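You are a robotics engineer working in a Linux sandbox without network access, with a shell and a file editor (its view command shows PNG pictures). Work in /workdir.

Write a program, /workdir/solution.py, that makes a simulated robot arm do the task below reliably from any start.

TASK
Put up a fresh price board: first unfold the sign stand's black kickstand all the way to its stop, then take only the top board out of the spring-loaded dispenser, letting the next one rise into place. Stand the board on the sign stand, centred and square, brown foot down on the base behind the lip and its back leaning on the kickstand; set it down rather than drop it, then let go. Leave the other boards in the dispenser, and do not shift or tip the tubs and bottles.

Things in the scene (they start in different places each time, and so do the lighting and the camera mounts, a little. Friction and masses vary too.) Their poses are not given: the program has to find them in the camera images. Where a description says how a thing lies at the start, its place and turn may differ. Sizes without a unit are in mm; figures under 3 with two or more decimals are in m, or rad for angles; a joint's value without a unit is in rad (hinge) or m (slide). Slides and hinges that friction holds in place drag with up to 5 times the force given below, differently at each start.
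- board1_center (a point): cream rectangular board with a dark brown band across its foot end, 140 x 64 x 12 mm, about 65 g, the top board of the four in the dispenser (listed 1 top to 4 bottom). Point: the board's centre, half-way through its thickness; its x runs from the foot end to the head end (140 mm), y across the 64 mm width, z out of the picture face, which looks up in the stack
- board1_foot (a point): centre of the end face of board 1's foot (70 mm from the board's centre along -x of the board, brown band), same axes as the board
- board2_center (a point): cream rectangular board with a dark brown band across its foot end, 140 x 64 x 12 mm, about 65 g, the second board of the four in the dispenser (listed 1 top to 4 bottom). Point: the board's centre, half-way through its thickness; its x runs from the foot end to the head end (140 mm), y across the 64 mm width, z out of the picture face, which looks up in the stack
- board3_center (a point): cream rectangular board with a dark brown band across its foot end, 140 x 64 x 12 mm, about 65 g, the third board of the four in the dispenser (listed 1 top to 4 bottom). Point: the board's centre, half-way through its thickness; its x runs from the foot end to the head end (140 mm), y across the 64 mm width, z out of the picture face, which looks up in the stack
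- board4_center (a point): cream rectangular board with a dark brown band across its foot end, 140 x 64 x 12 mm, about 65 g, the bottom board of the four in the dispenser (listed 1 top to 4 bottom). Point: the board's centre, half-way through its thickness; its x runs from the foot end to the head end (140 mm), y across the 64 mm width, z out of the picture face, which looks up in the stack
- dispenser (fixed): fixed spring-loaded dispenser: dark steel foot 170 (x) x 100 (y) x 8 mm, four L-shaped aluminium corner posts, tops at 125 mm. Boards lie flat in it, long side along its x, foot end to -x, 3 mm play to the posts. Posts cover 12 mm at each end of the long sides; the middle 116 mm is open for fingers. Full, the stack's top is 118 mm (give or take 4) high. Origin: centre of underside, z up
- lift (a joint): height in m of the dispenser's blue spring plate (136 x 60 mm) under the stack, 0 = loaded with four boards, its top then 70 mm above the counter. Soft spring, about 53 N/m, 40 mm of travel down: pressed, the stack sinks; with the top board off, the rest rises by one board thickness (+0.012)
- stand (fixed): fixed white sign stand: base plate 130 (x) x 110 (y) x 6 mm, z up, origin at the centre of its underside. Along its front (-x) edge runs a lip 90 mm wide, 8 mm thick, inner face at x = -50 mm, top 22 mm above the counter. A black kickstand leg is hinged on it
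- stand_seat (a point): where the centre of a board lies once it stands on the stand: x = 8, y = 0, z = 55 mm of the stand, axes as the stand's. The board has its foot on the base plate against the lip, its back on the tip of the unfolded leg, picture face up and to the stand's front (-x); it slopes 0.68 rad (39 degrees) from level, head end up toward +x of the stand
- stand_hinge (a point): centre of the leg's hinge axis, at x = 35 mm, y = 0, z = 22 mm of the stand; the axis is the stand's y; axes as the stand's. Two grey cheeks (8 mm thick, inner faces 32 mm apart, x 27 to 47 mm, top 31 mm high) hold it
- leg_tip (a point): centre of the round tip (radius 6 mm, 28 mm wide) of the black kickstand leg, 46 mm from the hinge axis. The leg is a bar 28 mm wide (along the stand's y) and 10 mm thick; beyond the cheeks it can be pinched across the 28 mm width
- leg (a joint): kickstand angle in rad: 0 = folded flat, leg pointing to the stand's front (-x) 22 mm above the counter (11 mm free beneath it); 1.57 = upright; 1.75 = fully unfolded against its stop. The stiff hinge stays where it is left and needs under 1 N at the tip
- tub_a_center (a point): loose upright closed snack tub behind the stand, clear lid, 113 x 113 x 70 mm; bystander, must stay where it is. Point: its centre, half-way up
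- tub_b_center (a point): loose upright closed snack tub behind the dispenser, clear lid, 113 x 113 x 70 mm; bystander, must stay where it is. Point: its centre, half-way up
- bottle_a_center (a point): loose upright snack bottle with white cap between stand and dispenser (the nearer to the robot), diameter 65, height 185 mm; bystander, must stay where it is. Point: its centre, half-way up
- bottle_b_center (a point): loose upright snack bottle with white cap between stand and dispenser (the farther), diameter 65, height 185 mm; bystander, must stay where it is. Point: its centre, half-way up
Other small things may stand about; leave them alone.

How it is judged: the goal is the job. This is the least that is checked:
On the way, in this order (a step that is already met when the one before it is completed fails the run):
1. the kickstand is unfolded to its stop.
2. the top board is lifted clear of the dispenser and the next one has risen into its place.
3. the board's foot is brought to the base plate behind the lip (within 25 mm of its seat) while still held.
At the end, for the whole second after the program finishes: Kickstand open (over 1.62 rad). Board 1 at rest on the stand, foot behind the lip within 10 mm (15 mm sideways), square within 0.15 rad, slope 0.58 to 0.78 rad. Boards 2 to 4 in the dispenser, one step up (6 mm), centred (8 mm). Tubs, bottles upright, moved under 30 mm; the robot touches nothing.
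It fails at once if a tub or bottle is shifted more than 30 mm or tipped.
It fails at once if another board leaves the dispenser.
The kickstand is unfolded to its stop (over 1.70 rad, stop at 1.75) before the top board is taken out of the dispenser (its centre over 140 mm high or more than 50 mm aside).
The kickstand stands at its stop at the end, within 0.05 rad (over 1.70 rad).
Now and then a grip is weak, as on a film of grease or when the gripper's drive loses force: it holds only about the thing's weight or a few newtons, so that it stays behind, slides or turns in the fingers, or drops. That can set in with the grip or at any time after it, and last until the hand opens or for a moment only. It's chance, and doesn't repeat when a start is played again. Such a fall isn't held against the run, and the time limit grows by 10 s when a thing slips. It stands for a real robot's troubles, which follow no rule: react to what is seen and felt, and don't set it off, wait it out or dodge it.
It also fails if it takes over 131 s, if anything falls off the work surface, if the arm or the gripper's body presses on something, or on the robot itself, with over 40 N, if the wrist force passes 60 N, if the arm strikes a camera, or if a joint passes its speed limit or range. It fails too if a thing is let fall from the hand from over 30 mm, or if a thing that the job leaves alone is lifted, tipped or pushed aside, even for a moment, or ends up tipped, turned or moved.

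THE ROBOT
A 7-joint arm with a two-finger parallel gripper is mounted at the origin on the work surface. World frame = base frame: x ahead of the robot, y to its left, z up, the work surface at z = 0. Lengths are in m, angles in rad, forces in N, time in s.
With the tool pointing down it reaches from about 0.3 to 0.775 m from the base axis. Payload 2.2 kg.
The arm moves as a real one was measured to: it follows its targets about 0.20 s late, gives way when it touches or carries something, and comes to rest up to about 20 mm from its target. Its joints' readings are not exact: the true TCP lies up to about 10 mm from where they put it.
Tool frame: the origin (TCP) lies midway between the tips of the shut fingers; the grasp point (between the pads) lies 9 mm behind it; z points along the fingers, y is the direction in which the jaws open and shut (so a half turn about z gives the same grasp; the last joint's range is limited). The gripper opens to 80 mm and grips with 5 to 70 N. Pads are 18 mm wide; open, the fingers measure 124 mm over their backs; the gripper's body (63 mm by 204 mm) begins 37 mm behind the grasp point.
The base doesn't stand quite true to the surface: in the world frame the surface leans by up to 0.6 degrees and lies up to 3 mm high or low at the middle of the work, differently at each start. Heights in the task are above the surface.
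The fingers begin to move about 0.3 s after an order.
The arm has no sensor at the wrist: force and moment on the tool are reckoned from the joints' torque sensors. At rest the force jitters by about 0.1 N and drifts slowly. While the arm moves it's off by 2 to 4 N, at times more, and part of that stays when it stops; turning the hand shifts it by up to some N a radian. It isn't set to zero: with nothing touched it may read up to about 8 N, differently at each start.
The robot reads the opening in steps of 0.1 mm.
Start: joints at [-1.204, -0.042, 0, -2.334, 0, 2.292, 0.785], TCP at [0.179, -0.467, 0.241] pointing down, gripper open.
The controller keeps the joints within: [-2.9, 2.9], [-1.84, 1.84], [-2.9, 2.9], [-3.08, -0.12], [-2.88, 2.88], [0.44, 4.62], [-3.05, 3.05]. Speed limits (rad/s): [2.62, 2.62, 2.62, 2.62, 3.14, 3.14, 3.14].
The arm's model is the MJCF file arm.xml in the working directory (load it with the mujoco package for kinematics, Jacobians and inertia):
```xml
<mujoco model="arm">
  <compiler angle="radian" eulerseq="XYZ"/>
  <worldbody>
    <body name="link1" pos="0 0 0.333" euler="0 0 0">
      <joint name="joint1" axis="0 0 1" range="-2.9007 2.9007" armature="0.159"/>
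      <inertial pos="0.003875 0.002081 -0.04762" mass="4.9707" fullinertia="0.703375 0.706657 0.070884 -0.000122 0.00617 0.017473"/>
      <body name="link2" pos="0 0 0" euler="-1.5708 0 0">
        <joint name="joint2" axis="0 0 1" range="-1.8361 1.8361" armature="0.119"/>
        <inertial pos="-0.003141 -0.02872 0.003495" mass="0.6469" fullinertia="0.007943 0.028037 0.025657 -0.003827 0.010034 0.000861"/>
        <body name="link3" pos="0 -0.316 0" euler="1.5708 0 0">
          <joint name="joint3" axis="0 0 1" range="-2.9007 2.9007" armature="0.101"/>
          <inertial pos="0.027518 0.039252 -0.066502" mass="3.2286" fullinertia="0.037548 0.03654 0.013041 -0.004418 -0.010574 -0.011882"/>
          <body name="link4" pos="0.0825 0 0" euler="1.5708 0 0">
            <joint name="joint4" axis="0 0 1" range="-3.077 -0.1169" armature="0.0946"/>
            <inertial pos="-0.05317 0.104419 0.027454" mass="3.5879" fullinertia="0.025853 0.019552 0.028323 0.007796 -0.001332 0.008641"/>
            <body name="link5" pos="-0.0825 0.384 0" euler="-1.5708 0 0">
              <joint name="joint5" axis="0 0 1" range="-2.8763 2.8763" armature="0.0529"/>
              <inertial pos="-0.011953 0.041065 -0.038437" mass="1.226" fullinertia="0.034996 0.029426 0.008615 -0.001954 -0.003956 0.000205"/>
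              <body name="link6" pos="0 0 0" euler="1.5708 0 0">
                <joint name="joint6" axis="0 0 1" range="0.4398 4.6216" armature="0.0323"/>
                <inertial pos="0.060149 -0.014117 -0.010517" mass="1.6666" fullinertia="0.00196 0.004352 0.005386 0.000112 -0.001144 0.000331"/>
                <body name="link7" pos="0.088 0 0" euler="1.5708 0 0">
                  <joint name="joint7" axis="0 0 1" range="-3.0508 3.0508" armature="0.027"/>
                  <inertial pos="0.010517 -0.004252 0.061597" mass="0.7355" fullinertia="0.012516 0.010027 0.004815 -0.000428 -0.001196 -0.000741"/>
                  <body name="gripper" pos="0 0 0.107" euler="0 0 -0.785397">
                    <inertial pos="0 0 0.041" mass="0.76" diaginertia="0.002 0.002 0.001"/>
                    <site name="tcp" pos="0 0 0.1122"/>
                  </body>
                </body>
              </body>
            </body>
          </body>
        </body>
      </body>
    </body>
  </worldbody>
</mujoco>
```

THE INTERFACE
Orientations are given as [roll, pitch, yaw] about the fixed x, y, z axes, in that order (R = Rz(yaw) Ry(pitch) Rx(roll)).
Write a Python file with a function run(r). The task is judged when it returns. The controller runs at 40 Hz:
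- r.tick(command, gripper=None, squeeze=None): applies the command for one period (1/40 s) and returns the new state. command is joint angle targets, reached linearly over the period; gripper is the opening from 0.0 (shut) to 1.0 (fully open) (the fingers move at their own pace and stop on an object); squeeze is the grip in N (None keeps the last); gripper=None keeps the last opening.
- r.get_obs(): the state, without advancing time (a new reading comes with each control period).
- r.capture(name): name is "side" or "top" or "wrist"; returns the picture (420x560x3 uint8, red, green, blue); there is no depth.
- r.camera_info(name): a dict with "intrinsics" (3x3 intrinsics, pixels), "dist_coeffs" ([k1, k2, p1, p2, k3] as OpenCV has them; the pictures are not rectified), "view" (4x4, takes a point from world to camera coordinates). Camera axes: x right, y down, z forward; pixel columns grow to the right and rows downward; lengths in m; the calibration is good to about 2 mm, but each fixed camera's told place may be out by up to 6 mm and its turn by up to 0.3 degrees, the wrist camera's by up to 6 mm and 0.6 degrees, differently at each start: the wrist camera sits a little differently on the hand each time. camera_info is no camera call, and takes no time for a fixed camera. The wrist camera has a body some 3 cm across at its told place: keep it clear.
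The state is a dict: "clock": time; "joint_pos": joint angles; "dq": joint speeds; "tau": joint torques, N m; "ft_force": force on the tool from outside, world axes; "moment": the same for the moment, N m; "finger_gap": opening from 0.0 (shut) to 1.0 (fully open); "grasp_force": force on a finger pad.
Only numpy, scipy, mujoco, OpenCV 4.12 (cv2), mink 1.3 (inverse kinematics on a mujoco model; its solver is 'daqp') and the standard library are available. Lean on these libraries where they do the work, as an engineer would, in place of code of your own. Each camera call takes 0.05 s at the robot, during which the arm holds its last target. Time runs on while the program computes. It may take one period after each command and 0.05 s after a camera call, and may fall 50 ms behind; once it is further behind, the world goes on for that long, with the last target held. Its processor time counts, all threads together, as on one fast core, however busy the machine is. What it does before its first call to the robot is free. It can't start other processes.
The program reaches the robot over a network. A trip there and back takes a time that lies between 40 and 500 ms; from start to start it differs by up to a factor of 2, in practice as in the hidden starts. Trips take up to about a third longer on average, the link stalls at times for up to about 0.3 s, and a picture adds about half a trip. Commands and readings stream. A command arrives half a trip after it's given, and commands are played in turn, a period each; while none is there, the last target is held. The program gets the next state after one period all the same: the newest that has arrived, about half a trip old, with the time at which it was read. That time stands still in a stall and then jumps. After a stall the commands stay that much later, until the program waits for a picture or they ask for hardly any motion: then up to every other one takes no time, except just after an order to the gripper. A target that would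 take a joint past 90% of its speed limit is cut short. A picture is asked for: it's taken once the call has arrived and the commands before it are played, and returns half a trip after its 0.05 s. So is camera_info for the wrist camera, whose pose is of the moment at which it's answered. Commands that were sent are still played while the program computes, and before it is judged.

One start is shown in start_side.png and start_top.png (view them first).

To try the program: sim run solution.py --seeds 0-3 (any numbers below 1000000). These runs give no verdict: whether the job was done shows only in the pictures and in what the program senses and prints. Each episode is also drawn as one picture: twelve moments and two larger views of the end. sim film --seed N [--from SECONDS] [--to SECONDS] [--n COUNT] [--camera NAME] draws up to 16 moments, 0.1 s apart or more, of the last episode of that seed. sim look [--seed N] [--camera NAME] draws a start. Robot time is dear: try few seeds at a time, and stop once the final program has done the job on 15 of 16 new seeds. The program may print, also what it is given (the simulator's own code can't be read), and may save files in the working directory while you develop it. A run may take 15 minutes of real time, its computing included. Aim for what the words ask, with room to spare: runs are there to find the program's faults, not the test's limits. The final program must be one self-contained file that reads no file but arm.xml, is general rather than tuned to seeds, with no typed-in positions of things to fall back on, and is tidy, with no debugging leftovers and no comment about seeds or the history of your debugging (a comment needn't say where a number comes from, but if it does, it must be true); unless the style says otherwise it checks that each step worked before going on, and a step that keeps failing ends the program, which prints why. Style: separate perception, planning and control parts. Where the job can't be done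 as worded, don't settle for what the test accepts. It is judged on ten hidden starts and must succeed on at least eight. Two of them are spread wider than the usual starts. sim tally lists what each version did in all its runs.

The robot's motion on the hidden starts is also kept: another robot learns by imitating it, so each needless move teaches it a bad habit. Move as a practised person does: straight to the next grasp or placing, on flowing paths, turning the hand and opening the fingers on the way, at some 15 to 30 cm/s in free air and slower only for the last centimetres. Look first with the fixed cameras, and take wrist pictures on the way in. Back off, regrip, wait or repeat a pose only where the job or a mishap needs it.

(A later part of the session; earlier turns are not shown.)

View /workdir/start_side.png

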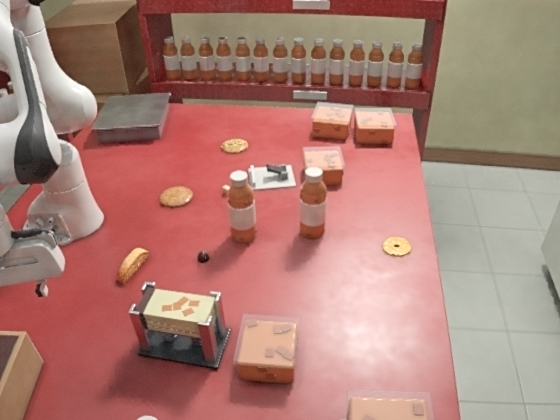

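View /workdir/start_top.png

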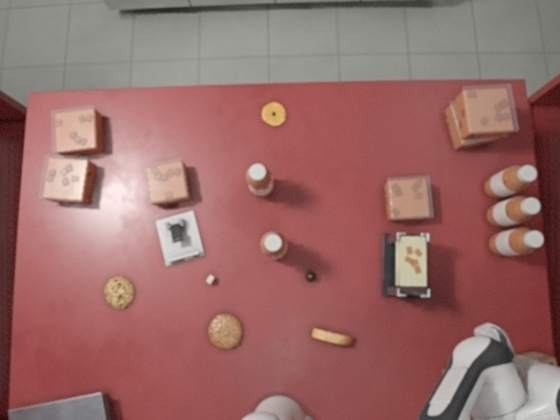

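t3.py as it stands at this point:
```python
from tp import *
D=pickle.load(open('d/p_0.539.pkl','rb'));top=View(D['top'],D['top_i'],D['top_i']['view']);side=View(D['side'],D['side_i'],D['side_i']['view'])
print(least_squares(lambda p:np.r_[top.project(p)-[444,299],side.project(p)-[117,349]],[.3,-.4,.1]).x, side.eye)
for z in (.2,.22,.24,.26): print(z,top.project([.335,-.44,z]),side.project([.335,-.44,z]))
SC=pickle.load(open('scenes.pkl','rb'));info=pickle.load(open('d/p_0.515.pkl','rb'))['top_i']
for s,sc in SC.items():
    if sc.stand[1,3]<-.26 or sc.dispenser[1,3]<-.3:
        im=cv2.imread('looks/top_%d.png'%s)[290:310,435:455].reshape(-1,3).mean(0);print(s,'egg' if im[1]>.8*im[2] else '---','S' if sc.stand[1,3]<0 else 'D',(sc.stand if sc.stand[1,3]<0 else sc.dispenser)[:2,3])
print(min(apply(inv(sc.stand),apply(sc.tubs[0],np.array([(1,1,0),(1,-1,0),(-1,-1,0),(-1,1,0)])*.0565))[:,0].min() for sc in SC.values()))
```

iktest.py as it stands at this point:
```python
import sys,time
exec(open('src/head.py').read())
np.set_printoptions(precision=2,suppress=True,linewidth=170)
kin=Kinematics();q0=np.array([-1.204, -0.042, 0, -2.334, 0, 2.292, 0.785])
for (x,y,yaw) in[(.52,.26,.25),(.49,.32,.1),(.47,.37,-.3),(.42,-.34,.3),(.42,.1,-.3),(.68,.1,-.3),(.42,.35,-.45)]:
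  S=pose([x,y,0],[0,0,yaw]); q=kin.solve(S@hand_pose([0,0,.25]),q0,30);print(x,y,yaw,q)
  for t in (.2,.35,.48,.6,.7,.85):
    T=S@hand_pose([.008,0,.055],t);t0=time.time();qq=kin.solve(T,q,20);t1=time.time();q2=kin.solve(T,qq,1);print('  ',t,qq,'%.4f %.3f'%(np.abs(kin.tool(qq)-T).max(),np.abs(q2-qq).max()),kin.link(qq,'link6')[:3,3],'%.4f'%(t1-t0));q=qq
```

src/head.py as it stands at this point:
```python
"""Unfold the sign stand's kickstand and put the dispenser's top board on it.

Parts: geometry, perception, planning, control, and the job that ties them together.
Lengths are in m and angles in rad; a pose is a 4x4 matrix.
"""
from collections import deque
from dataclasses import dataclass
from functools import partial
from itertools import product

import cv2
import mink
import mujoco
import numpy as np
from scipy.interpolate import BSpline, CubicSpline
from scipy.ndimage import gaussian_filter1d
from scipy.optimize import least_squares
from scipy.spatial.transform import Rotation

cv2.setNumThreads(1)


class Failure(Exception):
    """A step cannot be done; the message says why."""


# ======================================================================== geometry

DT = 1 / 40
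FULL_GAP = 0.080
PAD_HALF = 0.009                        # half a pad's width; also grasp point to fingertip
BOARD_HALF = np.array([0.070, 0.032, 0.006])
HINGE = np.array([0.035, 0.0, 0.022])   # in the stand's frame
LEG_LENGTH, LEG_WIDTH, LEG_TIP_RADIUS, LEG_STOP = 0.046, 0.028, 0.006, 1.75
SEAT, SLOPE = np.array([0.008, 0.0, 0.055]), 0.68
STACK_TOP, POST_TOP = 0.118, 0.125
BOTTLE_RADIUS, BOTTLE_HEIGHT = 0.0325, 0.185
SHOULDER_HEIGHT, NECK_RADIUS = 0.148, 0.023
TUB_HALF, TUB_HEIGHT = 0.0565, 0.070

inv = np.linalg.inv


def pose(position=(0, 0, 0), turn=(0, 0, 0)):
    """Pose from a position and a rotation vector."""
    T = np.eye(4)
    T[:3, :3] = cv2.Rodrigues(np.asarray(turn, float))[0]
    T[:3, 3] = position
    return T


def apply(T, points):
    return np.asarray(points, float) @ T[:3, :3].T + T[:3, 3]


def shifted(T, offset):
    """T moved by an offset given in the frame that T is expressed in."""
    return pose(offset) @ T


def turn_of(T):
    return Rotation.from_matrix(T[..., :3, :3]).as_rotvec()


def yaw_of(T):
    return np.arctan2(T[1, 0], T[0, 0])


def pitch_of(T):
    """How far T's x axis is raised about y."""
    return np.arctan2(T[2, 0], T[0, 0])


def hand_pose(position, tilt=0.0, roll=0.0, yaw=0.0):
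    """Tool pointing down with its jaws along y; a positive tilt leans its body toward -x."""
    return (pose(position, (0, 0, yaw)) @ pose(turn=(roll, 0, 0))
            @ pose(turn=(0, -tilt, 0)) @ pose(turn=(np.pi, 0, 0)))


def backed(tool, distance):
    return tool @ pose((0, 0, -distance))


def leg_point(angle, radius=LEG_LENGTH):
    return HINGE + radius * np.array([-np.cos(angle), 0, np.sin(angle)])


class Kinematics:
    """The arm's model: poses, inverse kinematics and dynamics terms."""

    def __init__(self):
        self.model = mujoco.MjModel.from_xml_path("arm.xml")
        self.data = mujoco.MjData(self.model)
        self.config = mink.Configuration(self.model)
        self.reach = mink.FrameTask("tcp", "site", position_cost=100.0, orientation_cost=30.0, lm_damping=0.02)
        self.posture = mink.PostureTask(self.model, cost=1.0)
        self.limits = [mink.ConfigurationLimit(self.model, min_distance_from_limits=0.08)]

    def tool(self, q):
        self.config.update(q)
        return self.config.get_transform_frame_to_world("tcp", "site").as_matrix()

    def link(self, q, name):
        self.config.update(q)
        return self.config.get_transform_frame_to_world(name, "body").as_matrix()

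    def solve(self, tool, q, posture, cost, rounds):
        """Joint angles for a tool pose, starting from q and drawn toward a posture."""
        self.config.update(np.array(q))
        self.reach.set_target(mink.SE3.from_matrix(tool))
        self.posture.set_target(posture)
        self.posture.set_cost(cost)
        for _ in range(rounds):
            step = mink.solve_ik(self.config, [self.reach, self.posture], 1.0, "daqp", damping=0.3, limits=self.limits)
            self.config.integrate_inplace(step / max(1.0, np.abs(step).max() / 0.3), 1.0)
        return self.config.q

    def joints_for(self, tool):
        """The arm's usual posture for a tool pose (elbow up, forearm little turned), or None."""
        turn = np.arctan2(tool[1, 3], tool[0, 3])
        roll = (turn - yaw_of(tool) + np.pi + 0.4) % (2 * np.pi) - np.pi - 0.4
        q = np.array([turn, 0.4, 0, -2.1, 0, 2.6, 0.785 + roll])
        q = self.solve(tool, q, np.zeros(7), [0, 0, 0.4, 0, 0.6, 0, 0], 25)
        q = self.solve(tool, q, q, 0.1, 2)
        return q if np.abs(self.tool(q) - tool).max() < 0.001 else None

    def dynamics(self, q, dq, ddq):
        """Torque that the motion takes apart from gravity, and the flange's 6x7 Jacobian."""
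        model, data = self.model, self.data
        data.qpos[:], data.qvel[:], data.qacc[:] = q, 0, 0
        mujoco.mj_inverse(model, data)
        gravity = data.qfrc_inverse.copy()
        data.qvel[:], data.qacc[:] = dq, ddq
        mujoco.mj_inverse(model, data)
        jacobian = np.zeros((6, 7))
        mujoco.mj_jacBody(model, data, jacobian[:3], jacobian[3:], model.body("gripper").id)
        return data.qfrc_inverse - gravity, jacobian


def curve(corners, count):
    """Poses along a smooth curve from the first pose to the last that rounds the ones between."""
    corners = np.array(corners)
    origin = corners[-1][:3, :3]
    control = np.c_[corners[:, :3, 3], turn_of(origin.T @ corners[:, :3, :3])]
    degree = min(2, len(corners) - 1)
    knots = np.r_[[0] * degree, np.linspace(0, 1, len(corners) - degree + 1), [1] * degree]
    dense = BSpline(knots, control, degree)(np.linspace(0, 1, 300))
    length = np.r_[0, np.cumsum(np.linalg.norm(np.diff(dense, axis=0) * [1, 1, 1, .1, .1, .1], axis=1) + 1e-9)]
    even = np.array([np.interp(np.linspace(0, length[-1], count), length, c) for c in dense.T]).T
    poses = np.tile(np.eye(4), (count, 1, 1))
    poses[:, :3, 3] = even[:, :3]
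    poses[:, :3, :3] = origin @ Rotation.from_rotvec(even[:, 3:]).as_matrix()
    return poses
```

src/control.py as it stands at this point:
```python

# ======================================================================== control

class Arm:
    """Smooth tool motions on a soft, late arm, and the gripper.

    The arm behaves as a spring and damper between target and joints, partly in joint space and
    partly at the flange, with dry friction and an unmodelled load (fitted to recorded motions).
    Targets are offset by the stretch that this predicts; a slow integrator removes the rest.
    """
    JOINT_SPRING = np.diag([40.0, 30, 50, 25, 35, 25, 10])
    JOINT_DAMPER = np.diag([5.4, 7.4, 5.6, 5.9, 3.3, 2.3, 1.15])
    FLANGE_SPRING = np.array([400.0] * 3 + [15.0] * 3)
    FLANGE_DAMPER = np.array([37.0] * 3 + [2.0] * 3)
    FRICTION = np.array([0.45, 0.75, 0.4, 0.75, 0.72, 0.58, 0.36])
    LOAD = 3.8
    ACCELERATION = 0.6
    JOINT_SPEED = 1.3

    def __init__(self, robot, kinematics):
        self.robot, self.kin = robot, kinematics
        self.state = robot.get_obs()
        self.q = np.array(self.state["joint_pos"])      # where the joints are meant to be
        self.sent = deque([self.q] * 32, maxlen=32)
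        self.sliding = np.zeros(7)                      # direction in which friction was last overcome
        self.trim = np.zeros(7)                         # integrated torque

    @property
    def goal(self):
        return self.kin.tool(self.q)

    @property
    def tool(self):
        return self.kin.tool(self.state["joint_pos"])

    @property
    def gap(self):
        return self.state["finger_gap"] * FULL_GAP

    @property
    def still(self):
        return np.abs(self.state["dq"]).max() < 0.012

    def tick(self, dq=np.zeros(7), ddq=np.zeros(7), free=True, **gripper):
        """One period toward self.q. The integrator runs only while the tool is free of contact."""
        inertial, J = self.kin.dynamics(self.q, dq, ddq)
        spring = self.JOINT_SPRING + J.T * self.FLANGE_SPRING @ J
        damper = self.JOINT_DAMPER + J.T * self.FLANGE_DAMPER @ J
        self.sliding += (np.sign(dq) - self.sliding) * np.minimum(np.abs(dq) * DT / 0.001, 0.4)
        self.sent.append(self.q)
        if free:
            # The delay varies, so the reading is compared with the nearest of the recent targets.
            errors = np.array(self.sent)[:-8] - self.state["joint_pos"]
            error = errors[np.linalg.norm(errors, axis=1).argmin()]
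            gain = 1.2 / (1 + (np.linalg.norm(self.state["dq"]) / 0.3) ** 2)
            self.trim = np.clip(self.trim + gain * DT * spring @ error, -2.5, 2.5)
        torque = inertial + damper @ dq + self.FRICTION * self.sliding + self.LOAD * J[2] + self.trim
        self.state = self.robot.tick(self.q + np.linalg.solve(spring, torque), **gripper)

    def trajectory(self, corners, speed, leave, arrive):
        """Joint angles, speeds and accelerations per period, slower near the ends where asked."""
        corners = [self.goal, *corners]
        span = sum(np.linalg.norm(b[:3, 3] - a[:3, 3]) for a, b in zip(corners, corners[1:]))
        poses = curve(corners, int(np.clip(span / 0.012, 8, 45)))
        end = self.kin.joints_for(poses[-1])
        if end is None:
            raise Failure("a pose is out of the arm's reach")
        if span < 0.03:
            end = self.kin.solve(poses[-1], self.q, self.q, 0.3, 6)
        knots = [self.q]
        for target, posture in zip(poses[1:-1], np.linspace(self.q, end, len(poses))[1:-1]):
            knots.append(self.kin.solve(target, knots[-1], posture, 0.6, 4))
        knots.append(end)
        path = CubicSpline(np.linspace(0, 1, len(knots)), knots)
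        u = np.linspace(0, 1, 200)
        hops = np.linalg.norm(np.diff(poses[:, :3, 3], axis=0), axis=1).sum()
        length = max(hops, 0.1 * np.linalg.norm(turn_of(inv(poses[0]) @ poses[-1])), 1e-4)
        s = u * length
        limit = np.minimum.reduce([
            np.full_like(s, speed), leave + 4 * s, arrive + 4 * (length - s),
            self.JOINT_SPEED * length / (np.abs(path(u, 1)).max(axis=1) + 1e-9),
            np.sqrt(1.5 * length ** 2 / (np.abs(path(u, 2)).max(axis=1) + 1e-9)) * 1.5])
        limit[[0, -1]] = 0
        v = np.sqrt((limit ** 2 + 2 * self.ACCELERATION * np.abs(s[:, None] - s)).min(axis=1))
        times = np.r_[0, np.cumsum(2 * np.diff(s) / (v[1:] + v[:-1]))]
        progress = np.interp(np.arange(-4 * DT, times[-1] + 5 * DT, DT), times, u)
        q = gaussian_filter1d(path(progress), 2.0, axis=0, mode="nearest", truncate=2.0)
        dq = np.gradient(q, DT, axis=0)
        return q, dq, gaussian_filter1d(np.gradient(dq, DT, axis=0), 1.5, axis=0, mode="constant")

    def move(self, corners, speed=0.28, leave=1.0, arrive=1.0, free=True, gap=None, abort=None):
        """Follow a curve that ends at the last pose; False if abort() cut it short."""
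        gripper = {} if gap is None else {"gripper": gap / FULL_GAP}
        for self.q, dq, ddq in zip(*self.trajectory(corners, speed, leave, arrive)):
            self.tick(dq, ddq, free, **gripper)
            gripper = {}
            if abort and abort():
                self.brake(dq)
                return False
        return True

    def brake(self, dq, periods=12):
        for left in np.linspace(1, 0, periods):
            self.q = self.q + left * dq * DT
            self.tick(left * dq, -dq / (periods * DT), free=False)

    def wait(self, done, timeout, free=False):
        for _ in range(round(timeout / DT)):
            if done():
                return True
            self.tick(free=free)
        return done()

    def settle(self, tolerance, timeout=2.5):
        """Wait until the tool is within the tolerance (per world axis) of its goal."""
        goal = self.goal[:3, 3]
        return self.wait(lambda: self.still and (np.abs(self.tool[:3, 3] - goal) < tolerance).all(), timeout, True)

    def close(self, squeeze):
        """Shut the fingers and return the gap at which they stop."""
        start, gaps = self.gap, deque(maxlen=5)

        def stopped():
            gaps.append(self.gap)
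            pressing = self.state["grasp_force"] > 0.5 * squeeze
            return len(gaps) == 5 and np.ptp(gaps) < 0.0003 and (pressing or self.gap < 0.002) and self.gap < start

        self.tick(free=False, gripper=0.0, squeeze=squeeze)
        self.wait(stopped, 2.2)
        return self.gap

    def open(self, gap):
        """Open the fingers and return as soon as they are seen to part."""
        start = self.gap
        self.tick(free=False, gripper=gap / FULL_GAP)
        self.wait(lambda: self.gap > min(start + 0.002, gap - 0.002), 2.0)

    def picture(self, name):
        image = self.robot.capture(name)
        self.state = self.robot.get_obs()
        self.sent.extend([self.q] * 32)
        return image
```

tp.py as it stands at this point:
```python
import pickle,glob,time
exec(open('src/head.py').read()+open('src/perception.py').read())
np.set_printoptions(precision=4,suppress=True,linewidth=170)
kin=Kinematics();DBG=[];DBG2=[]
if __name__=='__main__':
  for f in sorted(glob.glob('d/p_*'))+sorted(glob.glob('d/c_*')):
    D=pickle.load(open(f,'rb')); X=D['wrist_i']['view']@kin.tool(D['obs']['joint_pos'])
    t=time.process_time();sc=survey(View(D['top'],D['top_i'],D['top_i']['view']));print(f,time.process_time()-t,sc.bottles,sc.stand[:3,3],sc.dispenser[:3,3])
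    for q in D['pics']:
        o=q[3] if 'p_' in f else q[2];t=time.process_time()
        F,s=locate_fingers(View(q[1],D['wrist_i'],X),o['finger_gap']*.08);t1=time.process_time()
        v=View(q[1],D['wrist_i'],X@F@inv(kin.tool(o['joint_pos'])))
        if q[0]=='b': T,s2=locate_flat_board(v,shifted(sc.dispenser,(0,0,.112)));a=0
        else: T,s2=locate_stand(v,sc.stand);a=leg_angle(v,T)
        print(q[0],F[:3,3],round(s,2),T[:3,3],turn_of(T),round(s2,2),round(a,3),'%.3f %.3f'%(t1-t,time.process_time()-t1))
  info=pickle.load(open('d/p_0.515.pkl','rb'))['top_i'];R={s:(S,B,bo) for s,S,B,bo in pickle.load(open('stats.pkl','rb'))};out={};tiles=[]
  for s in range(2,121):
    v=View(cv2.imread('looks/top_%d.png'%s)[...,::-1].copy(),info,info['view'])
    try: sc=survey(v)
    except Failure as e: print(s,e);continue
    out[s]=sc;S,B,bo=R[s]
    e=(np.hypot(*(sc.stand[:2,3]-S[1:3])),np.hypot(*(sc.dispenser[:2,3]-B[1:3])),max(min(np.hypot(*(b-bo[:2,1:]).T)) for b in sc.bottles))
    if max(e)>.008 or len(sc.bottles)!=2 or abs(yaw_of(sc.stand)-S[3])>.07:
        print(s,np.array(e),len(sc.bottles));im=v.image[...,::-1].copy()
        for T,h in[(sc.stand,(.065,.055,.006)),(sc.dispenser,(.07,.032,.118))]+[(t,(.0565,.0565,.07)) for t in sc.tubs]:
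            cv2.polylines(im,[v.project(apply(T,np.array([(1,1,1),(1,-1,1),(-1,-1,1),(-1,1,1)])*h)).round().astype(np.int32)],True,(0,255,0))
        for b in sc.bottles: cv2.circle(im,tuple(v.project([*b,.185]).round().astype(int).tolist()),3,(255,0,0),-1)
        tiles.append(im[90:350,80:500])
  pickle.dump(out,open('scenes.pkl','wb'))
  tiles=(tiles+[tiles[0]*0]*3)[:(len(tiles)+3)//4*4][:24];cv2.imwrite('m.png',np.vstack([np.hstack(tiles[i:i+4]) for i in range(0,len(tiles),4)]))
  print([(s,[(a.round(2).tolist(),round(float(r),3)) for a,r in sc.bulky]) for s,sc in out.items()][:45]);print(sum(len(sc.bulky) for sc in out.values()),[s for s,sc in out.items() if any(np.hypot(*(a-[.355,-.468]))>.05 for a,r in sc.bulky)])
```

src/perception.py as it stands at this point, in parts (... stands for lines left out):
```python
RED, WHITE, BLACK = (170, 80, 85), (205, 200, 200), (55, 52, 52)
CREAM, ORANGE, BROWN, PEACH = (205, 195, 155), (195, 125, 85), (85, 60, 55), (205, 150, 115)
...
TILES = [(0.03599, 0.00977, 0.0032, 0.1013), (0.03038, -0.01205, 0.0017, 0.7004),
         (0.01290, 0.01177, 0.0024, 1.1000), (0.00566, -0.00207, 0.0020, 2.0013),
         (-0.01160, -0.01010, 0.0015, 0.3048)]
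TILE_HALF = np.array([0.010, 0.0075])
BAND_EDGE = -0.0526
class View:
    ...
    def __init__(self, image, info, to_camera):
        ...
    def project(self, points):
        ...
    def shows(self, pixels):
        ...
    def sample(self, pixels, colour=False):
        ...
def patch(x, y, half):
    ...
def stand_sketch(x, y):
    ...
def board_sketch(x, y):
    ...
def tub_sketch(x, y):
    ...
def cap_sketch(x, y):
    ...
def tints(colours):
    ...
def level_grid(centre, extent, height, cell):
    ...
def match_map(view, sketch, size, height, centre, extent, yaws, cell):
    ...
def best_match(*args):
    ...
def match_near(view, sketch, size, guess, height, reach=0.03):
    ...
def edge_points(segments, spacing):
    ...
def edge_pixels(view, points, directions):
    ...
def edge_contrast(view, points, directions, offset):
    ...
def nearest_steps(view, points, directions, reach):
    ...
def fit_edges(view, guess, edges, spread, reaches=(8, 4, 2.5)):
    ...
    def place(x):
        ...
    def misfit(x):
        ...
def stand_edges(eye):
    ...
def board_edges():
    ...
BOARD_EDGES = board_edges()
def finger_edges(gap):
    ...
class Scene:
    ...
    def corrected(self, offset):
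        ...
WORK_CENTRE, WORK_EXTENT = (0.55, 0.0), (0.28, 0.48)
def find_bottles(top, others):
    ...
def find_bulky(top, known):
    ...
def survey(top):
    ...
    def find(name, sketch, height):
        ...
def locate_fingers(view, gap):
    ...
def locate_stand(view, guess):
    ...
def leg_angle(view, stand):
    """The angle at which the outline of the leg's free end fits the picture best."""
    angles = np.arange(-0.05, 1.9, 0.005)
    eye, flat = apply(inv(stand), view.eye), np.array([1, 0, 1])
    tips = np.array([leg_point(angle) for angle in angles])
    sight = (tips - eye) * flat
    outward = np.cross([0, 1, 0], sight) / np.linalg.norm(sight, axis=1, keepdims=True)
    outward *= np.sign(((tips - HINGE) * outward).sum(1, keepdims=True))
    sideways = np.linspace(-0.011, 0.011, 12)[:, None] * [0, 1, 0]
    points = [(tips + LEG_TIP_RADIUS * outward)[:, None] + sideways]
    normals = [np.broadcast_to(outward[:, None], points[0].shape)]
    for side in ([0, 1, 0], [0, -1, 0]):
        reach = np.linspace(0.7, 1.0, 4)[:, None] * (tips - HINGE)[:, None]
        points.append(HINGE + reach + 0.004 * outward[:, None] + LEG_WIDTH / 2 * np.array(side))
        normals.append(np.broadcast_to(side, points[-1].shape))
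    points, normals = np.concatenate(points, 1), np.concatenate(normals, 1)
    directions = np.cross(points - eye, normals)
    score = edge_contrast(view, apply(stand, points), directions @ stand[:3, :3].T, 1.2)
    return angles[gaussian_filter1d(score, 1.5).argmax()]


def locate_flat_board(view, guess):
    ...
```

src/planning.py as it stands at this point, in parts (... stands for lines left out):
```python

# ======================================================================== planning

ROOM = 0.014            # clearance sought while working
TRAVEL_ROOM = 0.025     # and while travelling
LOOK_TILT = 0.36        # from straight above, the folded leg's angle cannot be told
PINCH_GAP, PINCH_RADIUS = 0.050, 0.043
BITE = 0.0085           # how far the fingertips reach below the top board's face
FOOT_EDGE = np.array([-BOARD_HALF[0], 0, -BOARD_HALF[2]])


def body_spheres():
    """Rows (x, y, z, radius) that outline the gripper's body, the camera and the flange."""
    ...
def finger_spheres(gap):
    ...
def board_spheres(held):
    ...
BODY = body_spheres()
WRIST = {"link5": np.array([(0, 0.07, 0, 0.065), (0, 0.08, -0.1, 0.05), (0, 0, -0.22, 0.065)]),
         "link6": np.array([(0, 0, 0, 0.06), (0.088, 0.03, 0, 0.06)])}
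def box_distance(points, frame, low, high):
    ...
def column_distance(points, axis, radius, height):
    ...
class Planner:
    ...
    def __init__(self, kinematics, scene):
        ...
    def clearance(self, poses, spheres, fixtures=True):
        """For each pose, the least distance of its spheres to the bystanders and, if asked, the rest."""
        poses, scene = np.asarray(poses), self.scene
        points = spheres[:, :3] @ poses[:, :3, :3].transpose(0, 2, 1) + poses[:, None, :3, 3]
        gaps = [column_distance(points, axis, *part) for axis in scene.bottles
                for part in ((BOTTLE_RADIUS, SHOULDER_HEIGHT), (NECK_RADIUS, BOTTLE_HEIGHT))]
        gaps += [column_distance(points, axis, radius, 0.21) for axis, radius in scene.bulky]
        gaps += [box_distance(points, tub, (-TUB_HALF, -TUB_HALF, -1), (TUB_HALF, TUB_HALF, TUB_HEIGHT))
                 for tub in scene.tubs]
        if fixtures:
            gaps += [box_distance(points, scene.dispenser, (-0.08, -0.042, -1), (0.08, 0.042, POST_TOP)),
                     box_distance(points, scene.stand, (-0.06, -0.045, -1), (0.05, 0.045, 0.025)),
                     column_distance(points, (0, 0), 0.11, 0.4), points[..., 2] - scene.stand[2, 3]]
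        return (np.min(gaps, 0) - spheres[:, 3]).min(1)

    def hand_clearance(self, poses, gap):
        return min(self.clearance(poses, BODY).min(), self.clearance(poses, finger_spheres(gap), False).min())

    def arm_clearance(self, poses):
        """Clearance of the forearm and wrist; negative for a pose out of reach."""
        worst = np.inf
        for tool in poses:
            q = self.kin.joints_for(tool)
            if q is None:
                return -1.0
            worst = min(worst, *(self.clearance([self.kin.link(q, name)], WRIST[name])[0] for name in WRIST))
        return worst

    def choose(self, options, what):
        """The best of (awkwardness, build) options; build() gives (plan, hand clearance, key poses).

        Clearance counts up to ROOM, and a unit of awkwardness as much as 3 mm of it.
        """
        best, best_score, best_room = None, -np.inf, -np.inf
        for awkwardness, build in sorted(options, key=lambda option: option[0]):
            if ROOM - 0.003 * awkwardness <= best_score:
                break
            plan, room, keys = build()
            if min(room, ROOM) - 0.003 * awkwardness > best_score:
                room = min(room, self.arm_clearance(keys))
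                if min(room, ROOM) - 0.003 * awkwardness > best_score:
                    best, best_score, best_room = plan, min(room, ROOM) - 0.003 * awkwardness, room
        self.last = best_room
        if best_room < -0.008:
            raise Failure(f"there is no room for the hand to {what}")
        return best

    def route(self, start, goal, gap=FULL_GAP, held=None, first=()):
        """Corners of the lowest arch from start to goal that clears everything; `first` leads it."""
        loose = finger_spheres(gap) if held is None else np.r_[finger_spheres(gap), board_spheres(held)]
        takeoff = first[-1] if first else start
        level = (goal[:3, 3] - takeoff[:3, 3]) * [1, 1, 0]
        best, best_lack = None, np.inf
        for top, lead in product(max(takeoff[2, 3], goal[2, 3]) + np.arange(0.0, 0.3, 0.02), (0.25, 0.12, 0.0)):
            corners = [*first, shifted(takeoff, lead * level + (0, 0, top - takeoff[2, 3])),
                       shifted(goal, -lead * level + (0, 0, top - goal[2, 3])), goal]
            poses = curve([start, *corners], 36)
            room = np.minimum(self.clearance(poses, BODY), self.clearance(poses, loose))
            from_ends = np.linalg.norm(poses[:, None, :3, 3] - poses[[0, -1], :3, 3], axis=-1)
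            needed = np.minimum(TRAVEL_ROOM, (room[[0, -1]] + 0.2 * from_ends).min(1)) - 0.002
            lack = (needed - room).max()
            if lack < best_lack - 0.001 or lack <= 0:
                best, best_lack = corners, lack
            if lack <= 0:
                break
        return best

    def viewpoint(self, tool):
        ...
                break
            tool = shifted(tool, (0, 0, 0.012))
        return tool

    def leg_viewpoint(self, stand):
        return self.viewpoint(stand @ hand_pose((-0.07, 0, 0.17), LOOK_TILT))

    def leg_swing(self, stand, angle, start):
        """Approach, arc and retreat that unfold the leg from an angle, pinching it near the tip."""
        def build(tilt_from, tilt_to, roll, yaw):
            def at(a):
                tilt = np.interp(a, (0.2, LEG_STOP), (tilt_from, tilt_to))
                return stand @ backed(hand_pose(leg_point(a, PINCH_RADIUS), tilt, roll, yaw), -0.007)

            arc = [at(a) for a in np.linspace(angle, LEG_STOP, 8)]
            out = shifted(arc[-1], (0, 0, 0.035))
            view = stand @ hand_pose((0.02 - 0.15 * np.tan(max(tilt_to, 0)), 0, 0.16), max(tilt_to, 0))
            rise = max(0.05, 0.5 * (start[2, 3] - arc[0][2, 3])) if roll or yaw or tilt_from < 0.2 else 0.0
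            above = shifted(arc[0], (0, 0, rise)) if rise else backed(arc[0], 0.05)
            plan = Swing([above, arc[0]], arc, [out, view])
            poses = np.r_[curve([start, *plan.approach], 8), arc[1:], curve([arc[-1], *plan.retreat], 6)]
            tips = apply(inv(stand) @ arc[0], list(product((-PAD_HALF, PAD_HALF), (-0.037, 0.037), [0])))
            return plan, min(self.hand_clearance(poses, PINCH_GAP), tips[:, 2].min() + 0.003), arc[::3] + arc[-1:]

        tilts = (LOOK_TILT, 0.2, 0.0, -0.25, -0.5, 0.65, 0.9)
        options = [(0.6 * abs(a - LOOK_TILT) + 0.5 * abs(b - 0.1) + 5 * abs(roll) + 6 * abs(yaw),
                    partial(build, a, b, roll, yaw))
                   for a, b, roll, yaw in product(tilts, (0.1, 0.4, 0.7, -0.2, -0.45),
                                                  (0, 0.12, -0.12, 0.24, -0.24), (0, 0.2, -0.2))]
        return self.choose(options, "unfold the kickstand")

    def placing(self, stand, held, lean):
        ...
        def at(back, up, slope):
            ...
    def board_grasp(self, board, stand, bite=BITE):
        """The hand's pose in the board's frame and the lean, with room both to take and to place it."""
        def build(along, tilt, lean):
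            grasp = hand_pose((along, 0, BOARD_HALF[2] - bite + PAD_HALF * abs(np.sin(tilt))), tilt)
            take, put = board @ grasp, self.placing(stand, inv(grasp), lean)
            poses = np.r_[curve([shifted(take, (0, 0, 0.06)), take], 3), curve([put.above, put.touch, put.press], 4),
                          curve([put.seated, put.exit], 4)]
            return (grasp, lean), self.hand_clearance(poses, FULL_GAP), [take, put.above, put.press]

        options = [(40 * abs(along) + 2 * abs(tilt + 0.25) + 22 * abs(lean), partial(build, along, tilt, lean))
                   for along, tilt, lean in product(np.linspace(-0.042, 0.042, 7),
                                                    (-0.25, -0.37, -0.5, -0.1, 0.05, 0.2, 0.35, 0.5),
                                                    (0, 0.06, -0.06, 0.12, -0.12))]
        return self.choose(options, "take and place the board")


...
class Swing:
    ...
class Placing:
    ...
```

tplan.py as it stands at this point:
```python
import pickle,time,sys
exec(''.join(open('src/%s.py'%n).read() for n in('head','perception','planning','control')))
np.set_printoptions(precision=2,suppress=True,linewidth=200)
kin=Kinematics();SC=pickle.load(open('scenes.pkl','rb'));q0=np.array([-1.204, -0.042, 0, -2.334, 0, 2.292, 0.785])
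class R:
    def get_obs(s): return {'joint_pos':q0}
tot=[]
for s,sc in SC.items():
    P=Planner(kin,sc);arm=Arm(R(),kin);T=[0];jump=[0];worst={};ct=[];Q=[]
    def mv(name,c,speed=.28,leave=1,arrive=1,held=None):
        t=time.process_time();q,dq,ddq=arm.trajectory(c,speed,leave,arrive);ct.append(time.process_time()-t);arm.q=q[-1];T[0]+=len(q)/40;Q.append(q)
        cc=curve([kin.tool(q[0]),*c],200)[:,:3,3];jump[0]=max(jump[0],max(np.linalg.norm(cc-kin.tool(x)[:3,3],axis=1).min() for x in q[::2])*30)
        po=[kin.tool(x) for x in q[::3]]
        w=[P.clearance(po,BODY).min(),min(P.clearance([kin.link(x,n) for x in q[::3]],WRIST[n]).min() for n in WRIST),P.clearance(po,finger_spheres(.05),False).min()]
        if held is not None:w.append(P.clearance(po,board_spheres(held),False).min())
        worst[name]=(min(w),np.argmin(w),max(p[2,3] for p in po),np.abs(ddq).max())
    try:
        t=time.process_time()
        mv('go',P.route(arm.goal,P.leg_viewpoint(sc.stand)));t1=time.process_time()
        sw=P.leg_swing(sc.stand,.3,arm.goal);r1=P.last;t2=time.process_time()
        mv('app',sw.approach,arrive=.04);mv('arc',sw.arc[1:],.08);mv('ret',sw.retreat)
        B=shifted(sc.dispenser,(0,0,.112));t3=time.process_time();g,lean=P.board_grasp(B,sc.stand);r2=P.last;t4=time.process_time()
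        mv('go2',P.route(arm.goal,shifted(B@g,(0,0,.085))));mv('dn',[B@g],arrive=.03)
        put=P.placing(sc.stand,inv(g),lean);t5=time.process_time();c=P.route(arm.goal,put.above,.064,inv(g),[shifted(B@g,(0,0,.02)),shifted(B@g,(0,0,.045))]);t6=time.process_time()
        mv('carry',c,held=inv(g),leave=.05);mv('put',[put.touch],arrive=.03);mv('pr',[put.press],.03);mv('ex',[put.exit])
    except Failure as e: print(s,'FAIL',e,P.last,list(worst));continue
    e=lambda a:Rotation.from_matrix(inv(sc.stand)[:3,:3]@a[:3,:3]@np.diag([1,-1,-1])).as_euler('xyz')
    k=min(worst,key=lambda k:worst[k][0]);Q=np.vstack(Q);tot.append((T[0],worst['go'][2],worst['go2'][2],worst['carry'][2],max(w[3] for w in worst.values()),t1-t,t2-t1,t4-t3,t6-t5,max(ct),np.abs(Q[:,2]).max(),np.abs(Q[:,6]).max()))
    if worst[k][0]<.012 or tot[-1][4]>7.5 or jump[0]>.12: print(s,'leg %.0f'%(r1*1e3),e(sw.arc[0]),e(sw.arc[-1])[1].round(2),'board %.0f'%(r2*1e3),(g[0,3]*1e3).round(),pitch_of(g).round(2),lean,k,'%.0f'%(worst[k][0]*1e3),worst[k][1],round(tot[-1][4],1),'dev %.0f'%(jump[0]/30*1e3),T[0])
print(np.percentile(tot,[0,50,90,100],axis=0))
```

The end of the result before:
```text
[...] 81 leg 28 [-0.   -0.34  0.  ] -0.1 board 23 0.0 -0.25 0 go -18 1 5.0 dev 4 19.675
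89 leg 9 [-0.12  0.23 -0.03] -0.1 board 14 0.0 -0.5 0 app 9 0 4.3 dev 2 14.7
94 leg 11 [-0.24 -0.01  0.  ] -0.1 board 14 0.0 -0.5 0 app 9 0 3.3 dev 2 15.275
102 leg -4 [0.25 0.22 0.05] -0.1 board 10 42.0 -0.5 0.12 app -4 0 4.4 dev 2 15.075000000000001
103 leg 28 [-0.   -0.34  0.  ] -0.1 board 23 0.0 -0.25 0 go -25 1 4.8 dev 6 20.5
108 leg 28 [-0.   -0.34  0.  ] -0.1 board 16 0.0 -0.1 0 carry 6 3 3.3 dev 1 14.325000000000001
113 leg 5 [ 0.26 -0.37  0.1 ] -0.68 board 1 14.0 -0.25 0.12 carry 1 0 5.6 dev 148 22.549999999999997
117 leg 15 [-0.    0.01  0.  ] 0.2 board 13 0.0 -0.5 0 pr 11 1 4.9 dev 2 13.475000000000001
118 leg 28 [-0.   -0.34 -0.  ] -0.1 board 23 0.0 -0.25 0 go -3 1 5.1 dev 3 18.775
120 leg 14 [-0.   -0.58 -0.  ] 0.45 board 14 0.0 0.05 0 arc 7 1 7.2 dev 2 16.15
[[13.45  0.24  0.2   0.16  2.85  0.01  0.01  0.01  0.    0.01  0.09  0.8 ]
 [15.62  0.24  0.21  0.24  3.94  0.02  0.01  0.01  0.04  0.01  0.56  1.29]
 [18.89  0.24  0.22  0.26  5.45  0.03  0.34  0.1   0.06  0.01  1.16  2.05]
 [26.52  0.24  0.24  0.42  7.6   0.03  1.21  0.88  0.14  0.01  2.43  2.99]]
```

```bash
cd /workdir; cat > t5.py <<'E'
import pickle,time,sys
exec(''.join(open('src/%s.py'%n).read() for n in('head','perception','planning','control')))
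np.set_printoptions(precision=2,suppress=True,linewidth=200)
kin=Kinematics();SC=pickle.load(open('scenes.pkl','rb'))
for s in (67,18,24,34,42,103):
    S=SC[s].stand;print(s,S[:2,3],yaw_of(S),np.arctan2(S[1,3],S[0,3]))
    for p,t in[((-.07,0,.17),.36),((-.04,0,.1),.36),((-.008,0,.03),.36),((.008,0,.2),.45),((.008,0,.11),.48),((.008,0,.055),.43),((.008,0,.11),.75),((.008,0,.055),.7)]:
        print('  ',p,t,kin.joints_for(S@hand_pose(p,t)))
E
python t5.py
```

```text
67 [0.42 0.14] -0.11000000000000001 0.32102748872366654
   (-0.07, 0, 0.17) 0.36 [-0.03 -0.36  0.51 -2.99 -0.15  2.98  1.52]
   (-0.04, 0, 0.1) 0.36 [ 0.38  0.06 -0.17 -2.73 -1.48  3.04  2.56]
   (-0.008, 0, 0.03) 0.36 [ 0.88  0.44 -0.42 -2.75  0.12  3.45  1.3 ]
   (0.008, 0, 0.2) 0.45 [-0.35 -0.27  0.71 -2.82 -0.22  3.02  1.48]
   (0.008, 0, 0.11) 0.48 [ 1.47  0.29 -0.98 -2.82  0.22  3.37  1.22]
   (0.008, 0, 0.055) 0.43 [ 1.    0.41 -0.53 -2.76  0.16  3.47  1.27]
   (0.008, 0, 0.11) 0.75 [ 1.37  0.47 -0.76 -2.86  0.39  3.78  1.27]
   (0.008, 0, 0.055) 0.7 [ 1.15  0.63 -0.56 -2.79  0.3   3.84  1.37]
18 [0.46 0.12] 0.04000000000000001 0.24497866312686412
   (-0.07, 0, 0.17) 0.36 [-0.06 -0.23  0.36 -2.92 -0.12  3.05  1.17]
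   (-0.04, 0, 0.1) 0.36 [ 0.97  0.16 -0.62 -2.82  0.14  3.29  0.97]
   (-0.008, 0, 0.03) 0.36 [ 0.51  0.44 -0.2  -2.66  0.05  3.44  1.03]
   (0.008, 0, 0.2) 0.45 [-0.27 -0.12  0.48 -2.72 -0.32  3.06  1.28]
   (0.008, 0, 0.11) 0.48 [ 0.79  0.24 -0.46 -2.73  0.16  3.4   0.95]
   (0.008, 0, 0.055) 0.43 [ 0.56  0.4  -0.26 -2.66  0.08  3.47  1.01]
   (0.008, 0, 0.11) 0.75 [ 0.63  0.39 -0.25 -2.77  0.25  3.87  0.93]
   (0.008, 0, 0.055) 0.7 [ 0.59  0.57 -0.23 -2.7   0.19  3.92  1.01]
24 [0.45 0.25] -0.26 0.5118558424318241
   (-0.07, 0, 0.17) 0.36 [ 0.5  -0.05  0.14 -2.62 -0.7   2.71  2.3 ]
   (-0.04, 0, 0.1) 0.36 [ 1.64  0.36 -0.97 -2.6  -0.07  3.01  1.85]
   (-0.008, 0, 0.03) 0.36 [ 1.24  0.56 -0.6  -2.49  0.01  3.17  1.78]
   (0.008, 0, 0.2) 0.45 [ 0.52  0.   -0.   -2.49 -0.79  2.7   2.26]
   (0.008, 0, 0.11) 0.48 [ 1.64  0.48 -1.01 -2.55  0.    3.09  1.78]
   (0.008, 0, 0.055) 0.43 [ 1.36  0.55 -0.74 -2.5   0.02  3.17  1.78]
   (0.008, 0, 0.11) 0.75 [ 1.88  0.78 -1.12 -2.61  0.11  3.29  1.93]
   (0.008, 0, 0.055) 0.7 [ 1.7   0.84 -0.94 -2.55  0.11  3.36  1.97]
34 [ 0.51 -0.17] 0.23000000000000004 -0.32883426117569864
   (-0.07, 0, 0.17) 0.36 [-0.32 -0.02 -0.07 -2.62  0.7   2.82 -0.47]
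   (-0.04, 0, 0.1) 0.36 [-1.23  0.34  0.79 -2.58  0.05  3.09 -0.  ]
   (-0.008, 0, 0.03) 0.36 [-0.88  0.56  0.47 -2.44 -0.02  3.22  0.06]
   (0.008, 0, 0.2) 0.45 [-0.49  0.06  0.19 -2.45  0.74  2.82 -0.42]
   (0.008, 0, 0.11) 0.48 [-1.23  0.44  0.82 -2.5  -0.02  3.18  0.05]
   (0.008, 0, 0.055) 0.43 [-0.99  0.54  0.58 -2.45 -0.03  3.24  0.06]
   (0.008, 0, 0.11) 0.75 [-1.47  0.7   0.96 -2.57 -0.17  3.48 -0.04]
   (0.008, 0, 0.055) 0.7 [-1.29  0.78  0.78 -2.5  -0.17  3.53 -0.07]
42 [ 0.58 -0.12] 0.15000000000000002 -0.19739555984988075
   (-0.07, 0, 0.17) 0.36 [-0.48  0.08  0.26 -2.53  0.5   2.91 -0.05]
   (-0.04, 0, 0.1) 0.36 [-0.71  0.36  0.45 -2.45  0.05  3.1   0.28]
   (-0.008, 0, 0.03) 0.36 [-0.52  0.59  0.28 -2.3  -0.    3.19  0.33]
   (0.008, 0, 0.2) 0.45 [-0.67  0.19  0.49 -2.34  0.31  2.93  0.13]
   (0.008, 0, 0.11) 0.48 [-0.73  0.45  0.5  -2.36  0.    3.19  0.31]
   (0.008, 0, 0.055) 0.43 [-0.59  0.57  0.36 -2.3  -0.01  3.23  0.32]
   (0.008, 0, 0.11) 0.75 [-0.93  0.61  0.63 -2.43 -0.2   3.57  0.34]
   (0.008, 0, 0.055) 0.7 [-0.81  0.72  0.52 -2.36 -0.17  3.6   0.3 ]
103 [0.44 0.29] 0.11000000000000003 0.5827394942499721
   (-0.07, 0, 0.17) 0.36 [ 0.41 -0.06  0.21 -2.67 -0.67  2.88  1.92]
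   (-0.04, 0, 0.1) 0.36 [ 1.46  0.31 -0.77 -2.62 -0.02  3.14  1.45]
   (-0.008, 0, 0.03) 0.36 [ 1.09  0.53 -0.42 -2.48  0.03  3.27  1.39]
   (0.008, 0, 0.2) 0.45 [ 0.67  0.03 -0.12 -2.49 -0.73  2.87  1.9 ]
   (0.008, 0, 0.11) 0.48 [ 1.44  0.41 -0.77 -2.54  0.04  3.23  1.39]
   (0.008, 0, 0.055) 0.43 [ 1.19  0.52 -0.52 -2.48  0.05  3.29  1.39]
   (0.008, 0, 0.11) 0.75 [ 1.63  0.63 -0.86 -2.6   0.23  3.57  1.44]
   (0.008, 0, 0.055) 0.7 [ 1.44  0.72 -0.68 -2.54  0.21  3.62  1.47]
```

```bash
cd /workdir; python - <<'E'
s=open('src/head.py').read()
s=s.replace('''    def solve(self, tool, q, posture, cost, rounds):''','''    def solve(self, tool, q, posture, cost, rounds, strictness=30.0):''').replace("        self.posture.set_target(posture)\n","        self.reach.set_orientation_cost(strictness)\n        self.posture.set_target(posture)\n")
s=s.replace("[0, 0, 0.4, 0, 0.6, 0, 0], 25)","[0, 0, 0.5, 0, 0.5, 0, 0], 25)")
s=s.replace('''    def dynamics(''','''    def follow(self, q, corners):
        """Evenly spaced joint angles along the curve from q through corners, or None if out of reach.

        Far from both ends the orientation may give a little, which takes the arm past singular poses.
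        """
        corners = [self.tool(q), *corners]
        span = np.linalg.norm(np.diff(np.array(corners)[:, :3, 3], axis=0), axis=1).sum()
        poses = curve(corners, int(np.clip(span / 0.012, 8, 45)))
        end = self.joints_for(poses[-1]) if span > 0.11 else self.solve(poses[-1], q, q, 0.3, 12)
        if end is None or np.abs(self.tool(end) - poses[-1]).max() > 0.002:
            return None
        even, knots = np.linspace(q, end, len(poses)), [q]
        for i in range(1, len(poses) - 1):
            inside = min(i, len(poses) - 1 - i) * span / len(poses)
            strictness = 2 + 28 * np.exp(-(inside / 0.05) ** 2)
            knots.append(self.solve(poses[i], knots[-1] + even[i] - even[i - 1], even[i], 0.8, 3, strictness))
        return np.array(knots + [end])

    def dynamics(''')
open('src/head.py','w').write(s)

s=open('src/control.py').read()
a=s.index("        corners = [self.goal, *corners]");b=s.index("        path = Cubic")
s=s[:a]+'''        knots = self.kin.follow(self.q, corners)
        if knots is None:
            raise Failure("a pose is out of the arm's reach")
        poses = np.array([self.kin.tool(q) for q in knots])
'''+s[b:]
open('src/control.py','w').write(s)

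s=open('src/perception.py').read()
a=s.index("    for side in ([0, 1, 0]");b=s.index("    points, normals = np.concatenate")
s=s[:a]+'''    axis = HINGE + np.linspace(0.6, 1.0, 5)[:, None] * (tips - HINGE)[:, None]
    nearer = -0.005 * sight / np.linalg.norm(sight, axis=1, keepdims=True)
    for side in (1, -1):
        flank_seen = side * eye[1] > LEG_WIDTH / 2
        points.append(axis + (-nearer if flank_seen else nearer)[:, None] + (0, side * LEG_WIDTH / 2, 0))
        normals.append(np.broadcast_to((0, side, 0), axis.shape))
'''+s[b:]
open('src/perception.py','w').write(s)

s=open('src/planning.py').read()
s=s.replace("LOOK_TILT = 0.36        # from straight above, the folded leg's angle cannot be told\n","")
s=s.replace("(0, 0), 0.11, 0.4)","(0, 0), 0.115, 0.4)")
a=s.index("    def arm_clearance");b=s.index("    def choose")
s=s[:a]+'''    def wrist_clearance(self, joints):
        return np.min([self.clearance([self.kin.link(q, name) for q in joints], WRIST[name]) for name in WRIST], 0)

    def arm_clearance(self, poses):
        """Clearance of the forearm and wrist, and how far the elbow and forearm must turn aside."""
        joints = [self.kin.joints_for(tool) for tool in poses]
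        if any(q is None for q in joints):
            return -1.0, 0.0
        return self.wrist_clearance(joints).min(), np.linalg.norm(np.array(joints)[:, [2, 4]], axis=1).max()

'''+s[b:]
s=s.replace('''                room = min(room, self.arm_clearance(keys))
''','''                arm_room, twist = self.arm_clearance(keys)
                room, awkwardness = min(room, arm_room), awkwardness + 2 * max(twist - 0.6, 0)
''')
a=s.index("    def route(");b=s.index("    def leg_swing")
s=s[:a]+'''    def route(self, q, goal, gap=FULL_GAP, held=None, first=()):
        """Corners of the lowest arch from q to the goal that clears everything; `first` leads it."""
        loose = finger_spheres(gap) if held is None else np.r_[finger_spheres(gap), board_spheres(held)]
        takeoff = first[-1] if first else self.kin.tool(q)
        level = (goal[:3, 3] - takeoff[:3, 3]) * [1, 1, 0]
        best, best_lack = None, np.inf
        for top, lead in product(max(takeoff[2, 3], goal[2, 3]) + np.arange(0.0, 0.25, 0.03), (0.25, 0.05)):
            corners = [*first, shifted(takeoff, lead * level + (0, 0, top - takeoff[2, 3])),
                       shifted(goal, -lead * level + (0, 0, top - goal[2, 3])), goal]
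            joints = self.kin.follow(q, corners)
            if joints is None:
                raise Failure("a pose is out of the arm's reach")
            poses = np.array([self.kin.tool(q) for q in joints])
            from_ends = np.linalg.norm(poses[:, None, :3, 3] - poses[[0, -1], :3, 3], axis=-1)
            lack = -np.inf
            for room in (self.clearance(poses, BODY), self.clearance(poses, loose, False),
                         self.clearance(poses, loose), self.wrist_clearance(joints)):
                needed = np.minimum(TRAVEL_ROOM, (room[[0, -1]] + 0.15 * from_ends).min(1)) - 0.003
                lack = max(lack, (needed - room).max())
            if lack <= 0:
                return corners
            if lack < best_lack - 0.003:
                best, best_lack = corners, lack
        return best

    def viewpoint(self, thing, slant, distance):
        """A pose from which the wrist camera shows the thing.

        The hand slants in the plane of the arm, as far as there is room for it, and is turned like the thing.
        """
        def build(slant, distance):
            bearing = np.arctan2(thing[1, 3], thing[0, 3])
            tool = hand_pose(thing[:3, 3], slant, 0, bearing) @ pose(turn=(0, 0, bearing - yaw_of(thing)))
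            tool = tool @ pose((-0.25 * (0.29 - distance) + 0.02, 0, -distance))
            return tool, self.hand_clearance([tool], FULL_GAP) - 0.012, [tool]

        return self.choose([(3 * less + 12 * more, partial(build, slant - less, distance + more))
                            for less, more in product((0, 0.1, 0.2, 0.3), (0, 0.02, 0.04, 0.06, 0.09))], "look")

'''+s[b:]
s=s.replace('''            view = stand @ hand_pose((0.02 - 0.15 * np.tan(max(tilt_to, 0)), 0, 0.16), max(tilt_to, 0))
            rise = max(0.05, 0.5 * (start[2, 3] - arc[0][2, 3])) if roll or yaw or tilt_from < 0.2 else 0.0
            above = shifted(arc[0], (0, 0, rise)) if rise else backed(arc[0], 0.05)
''','''            view = stand @ hand_pose((0.025, 0, 0.16))
            above = shifted(arc[0], (0, 0, rise))
''').replace("def build(tilt_from, tilt_to, roll, yaw):","def build(tilt_from, tilt_to, roll, yaw, rise):")
a=s.index("        tilts = (LOOK_TILT");b=s.index('        return self.choose(options, "unfold')
s=s[:a]+'''        side = np.sign(min((apply(inv(stand), (*axis, 0)) for axis in self.scene.bottles), key=np.linalg.norm)[1])
        options = [(0.8 * abs(a - 0.1) + 0.8 * abs(b) + 5 * roll + 6 * abs(yaw) + rise,
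                    partial(build, a, b, side * roll, yaw, rise))
                   for a, b, roll, yaw, rise in product((0.1, 0.35, 0.6, 0.85, -0.2, -0.45), (0, 0.3, 0.6, -0.35),
                                                        (0, 0.12, 0.24, 0.36), (0, 0.2, -0.2), (0.06, 0.14))]
'''+s[b:]
s=s.replace("partial(build, along, tilt, lean))","partial(build, along, tilt, side * lean))").replace("22 * abs(lean)","22 * lean").replace("(0, 0.06, -0.06, 0.12, -0.12)","(0, 0.06, 0.12)")
s=s.replace("        side = np.sign(min((apply(inv(stand), (*axis, 0)) for axis in self.scene.bottles), key=np.linalg.norm)[1])\n","        side = self.bottle_side(stand)\n").replace("        options = [(40 *","        side = self.bottle_side(stand)\n        options = [(40 *")
s=s.replace("    def choose(",'''    def bottle_side(self, stand):
        """+1 if the nearest bottle is on the stand's left, else -1."""
        return np.sign(min((apply(inv(stand), (*axis, 0)) for axis in self.scene.bottles), key=np.linalg.norm)[1])

    def choose(''')
open('src/planning.py','w').write(s)
s=open('tplan.py').read()
s=s.replace("P.route(arm.goal","P.route(arm.q").replace("P.leg_viewpoint(sc.stand)","P.viewpoint(sc.stand,.36,.185)").replace("np.abs(Q[:,6]).max()","np.abs(Q[:,6]).max(),np.abs(np.diff(Q[:,2])).sum()")
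open('tplan.py','w').write(s)
E
export OMP_NUM_THREADS=1 OPENBLAS_NUM_THREADS=1; python tplan.py
```

```text
4 leg 12 [ 0.36 -0.09  0.17] 0.0 board 14 42.0 -0.25 0.12 app 11 0 6.3 dev 2 15.325000000000001
27 leg 8 [-0.36 -0.12  0.05] -0.56 board 15 0.0 -0.25 -0.0 ret 6 0 5.6 dev 2 15.925000000000002
34 leg 7 [ 0.36 -0.09 -0.03] 0.0 board 14 0.0 0.05 0.0 ret 7 0 5.8 dev 2 15.799999999999999
37 leg 12 [-0.   -0.09  0.  ] 0.0 board 14 0.0 -0.5 -0.0 app 12 0 3.8 dev 2 15.050000000000002
42 leg 17 [ 0.12 -0.09 -0.01] 0.0 board 13 0.0 0.2 0.0 carry 11 0 3.5 dev 2 15.200000000000001
43 leg 23 [ 0.12 -0.09 -0.01] 0.0 board 13 0.0 -0.5 0.0 pr 12 1 3.4 dev 2 13.8
48 leg 9 [ 0.36 -0.09 -0.03] 0.0 board 16 -28.0 -0.37 0.06 ret 8 0 3.7 dev 2 14.325000000000001
77 leg 16 [-0.36 -0.09  0.03] 0.0 board 9 -42.0 0.2 -0.0 pr 3 1 5.2 dev 2 16.5
79 leg 11 [-0.37  0.17 -0.07] 0.0 board 11 42.0 -0.5 -0.06 app 10 0 4.6 dev 2 16.575000000000003
102 leg 9 [ 0.37  0.17 -0.13] 0.0 board 10 42.0 -0.5 0.12 app 6 0 4.5 dev 2 15.549999999999999
113 leg 7 [ 0.36 -0.07 -0.03] 0.33 board -1 0.0 -0.5 0.12 carry -1 0 5.3 dev 2 14.525
117 leg 23 [ 0.12 -0.09 -0.01] 0.0 board 13 0.0 -0.5 0.0 pr 11 1 4.4 dev 2 13.825000000000001
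[[13.8   0.24  0.2   0.16  2.62  0.03  0.01  0.01  0.01  0.01  0.04  0.79  0.32]
 [15.55  0.24  0.22  0.25  3.43  0.04  0.01  0.01  0.15  0.02  0.47  1.16  0.89]
 [16.58  0.24  0.23  0.28  4.9   0.07  0.3   0.13  0.21  0.02  0.76  1.7   1.54]
 [17.95  0.27  0.26  0.4   7.36  0.1   1.88  0.77  0.39  0.02  1.46  2.16  2.89]]
```

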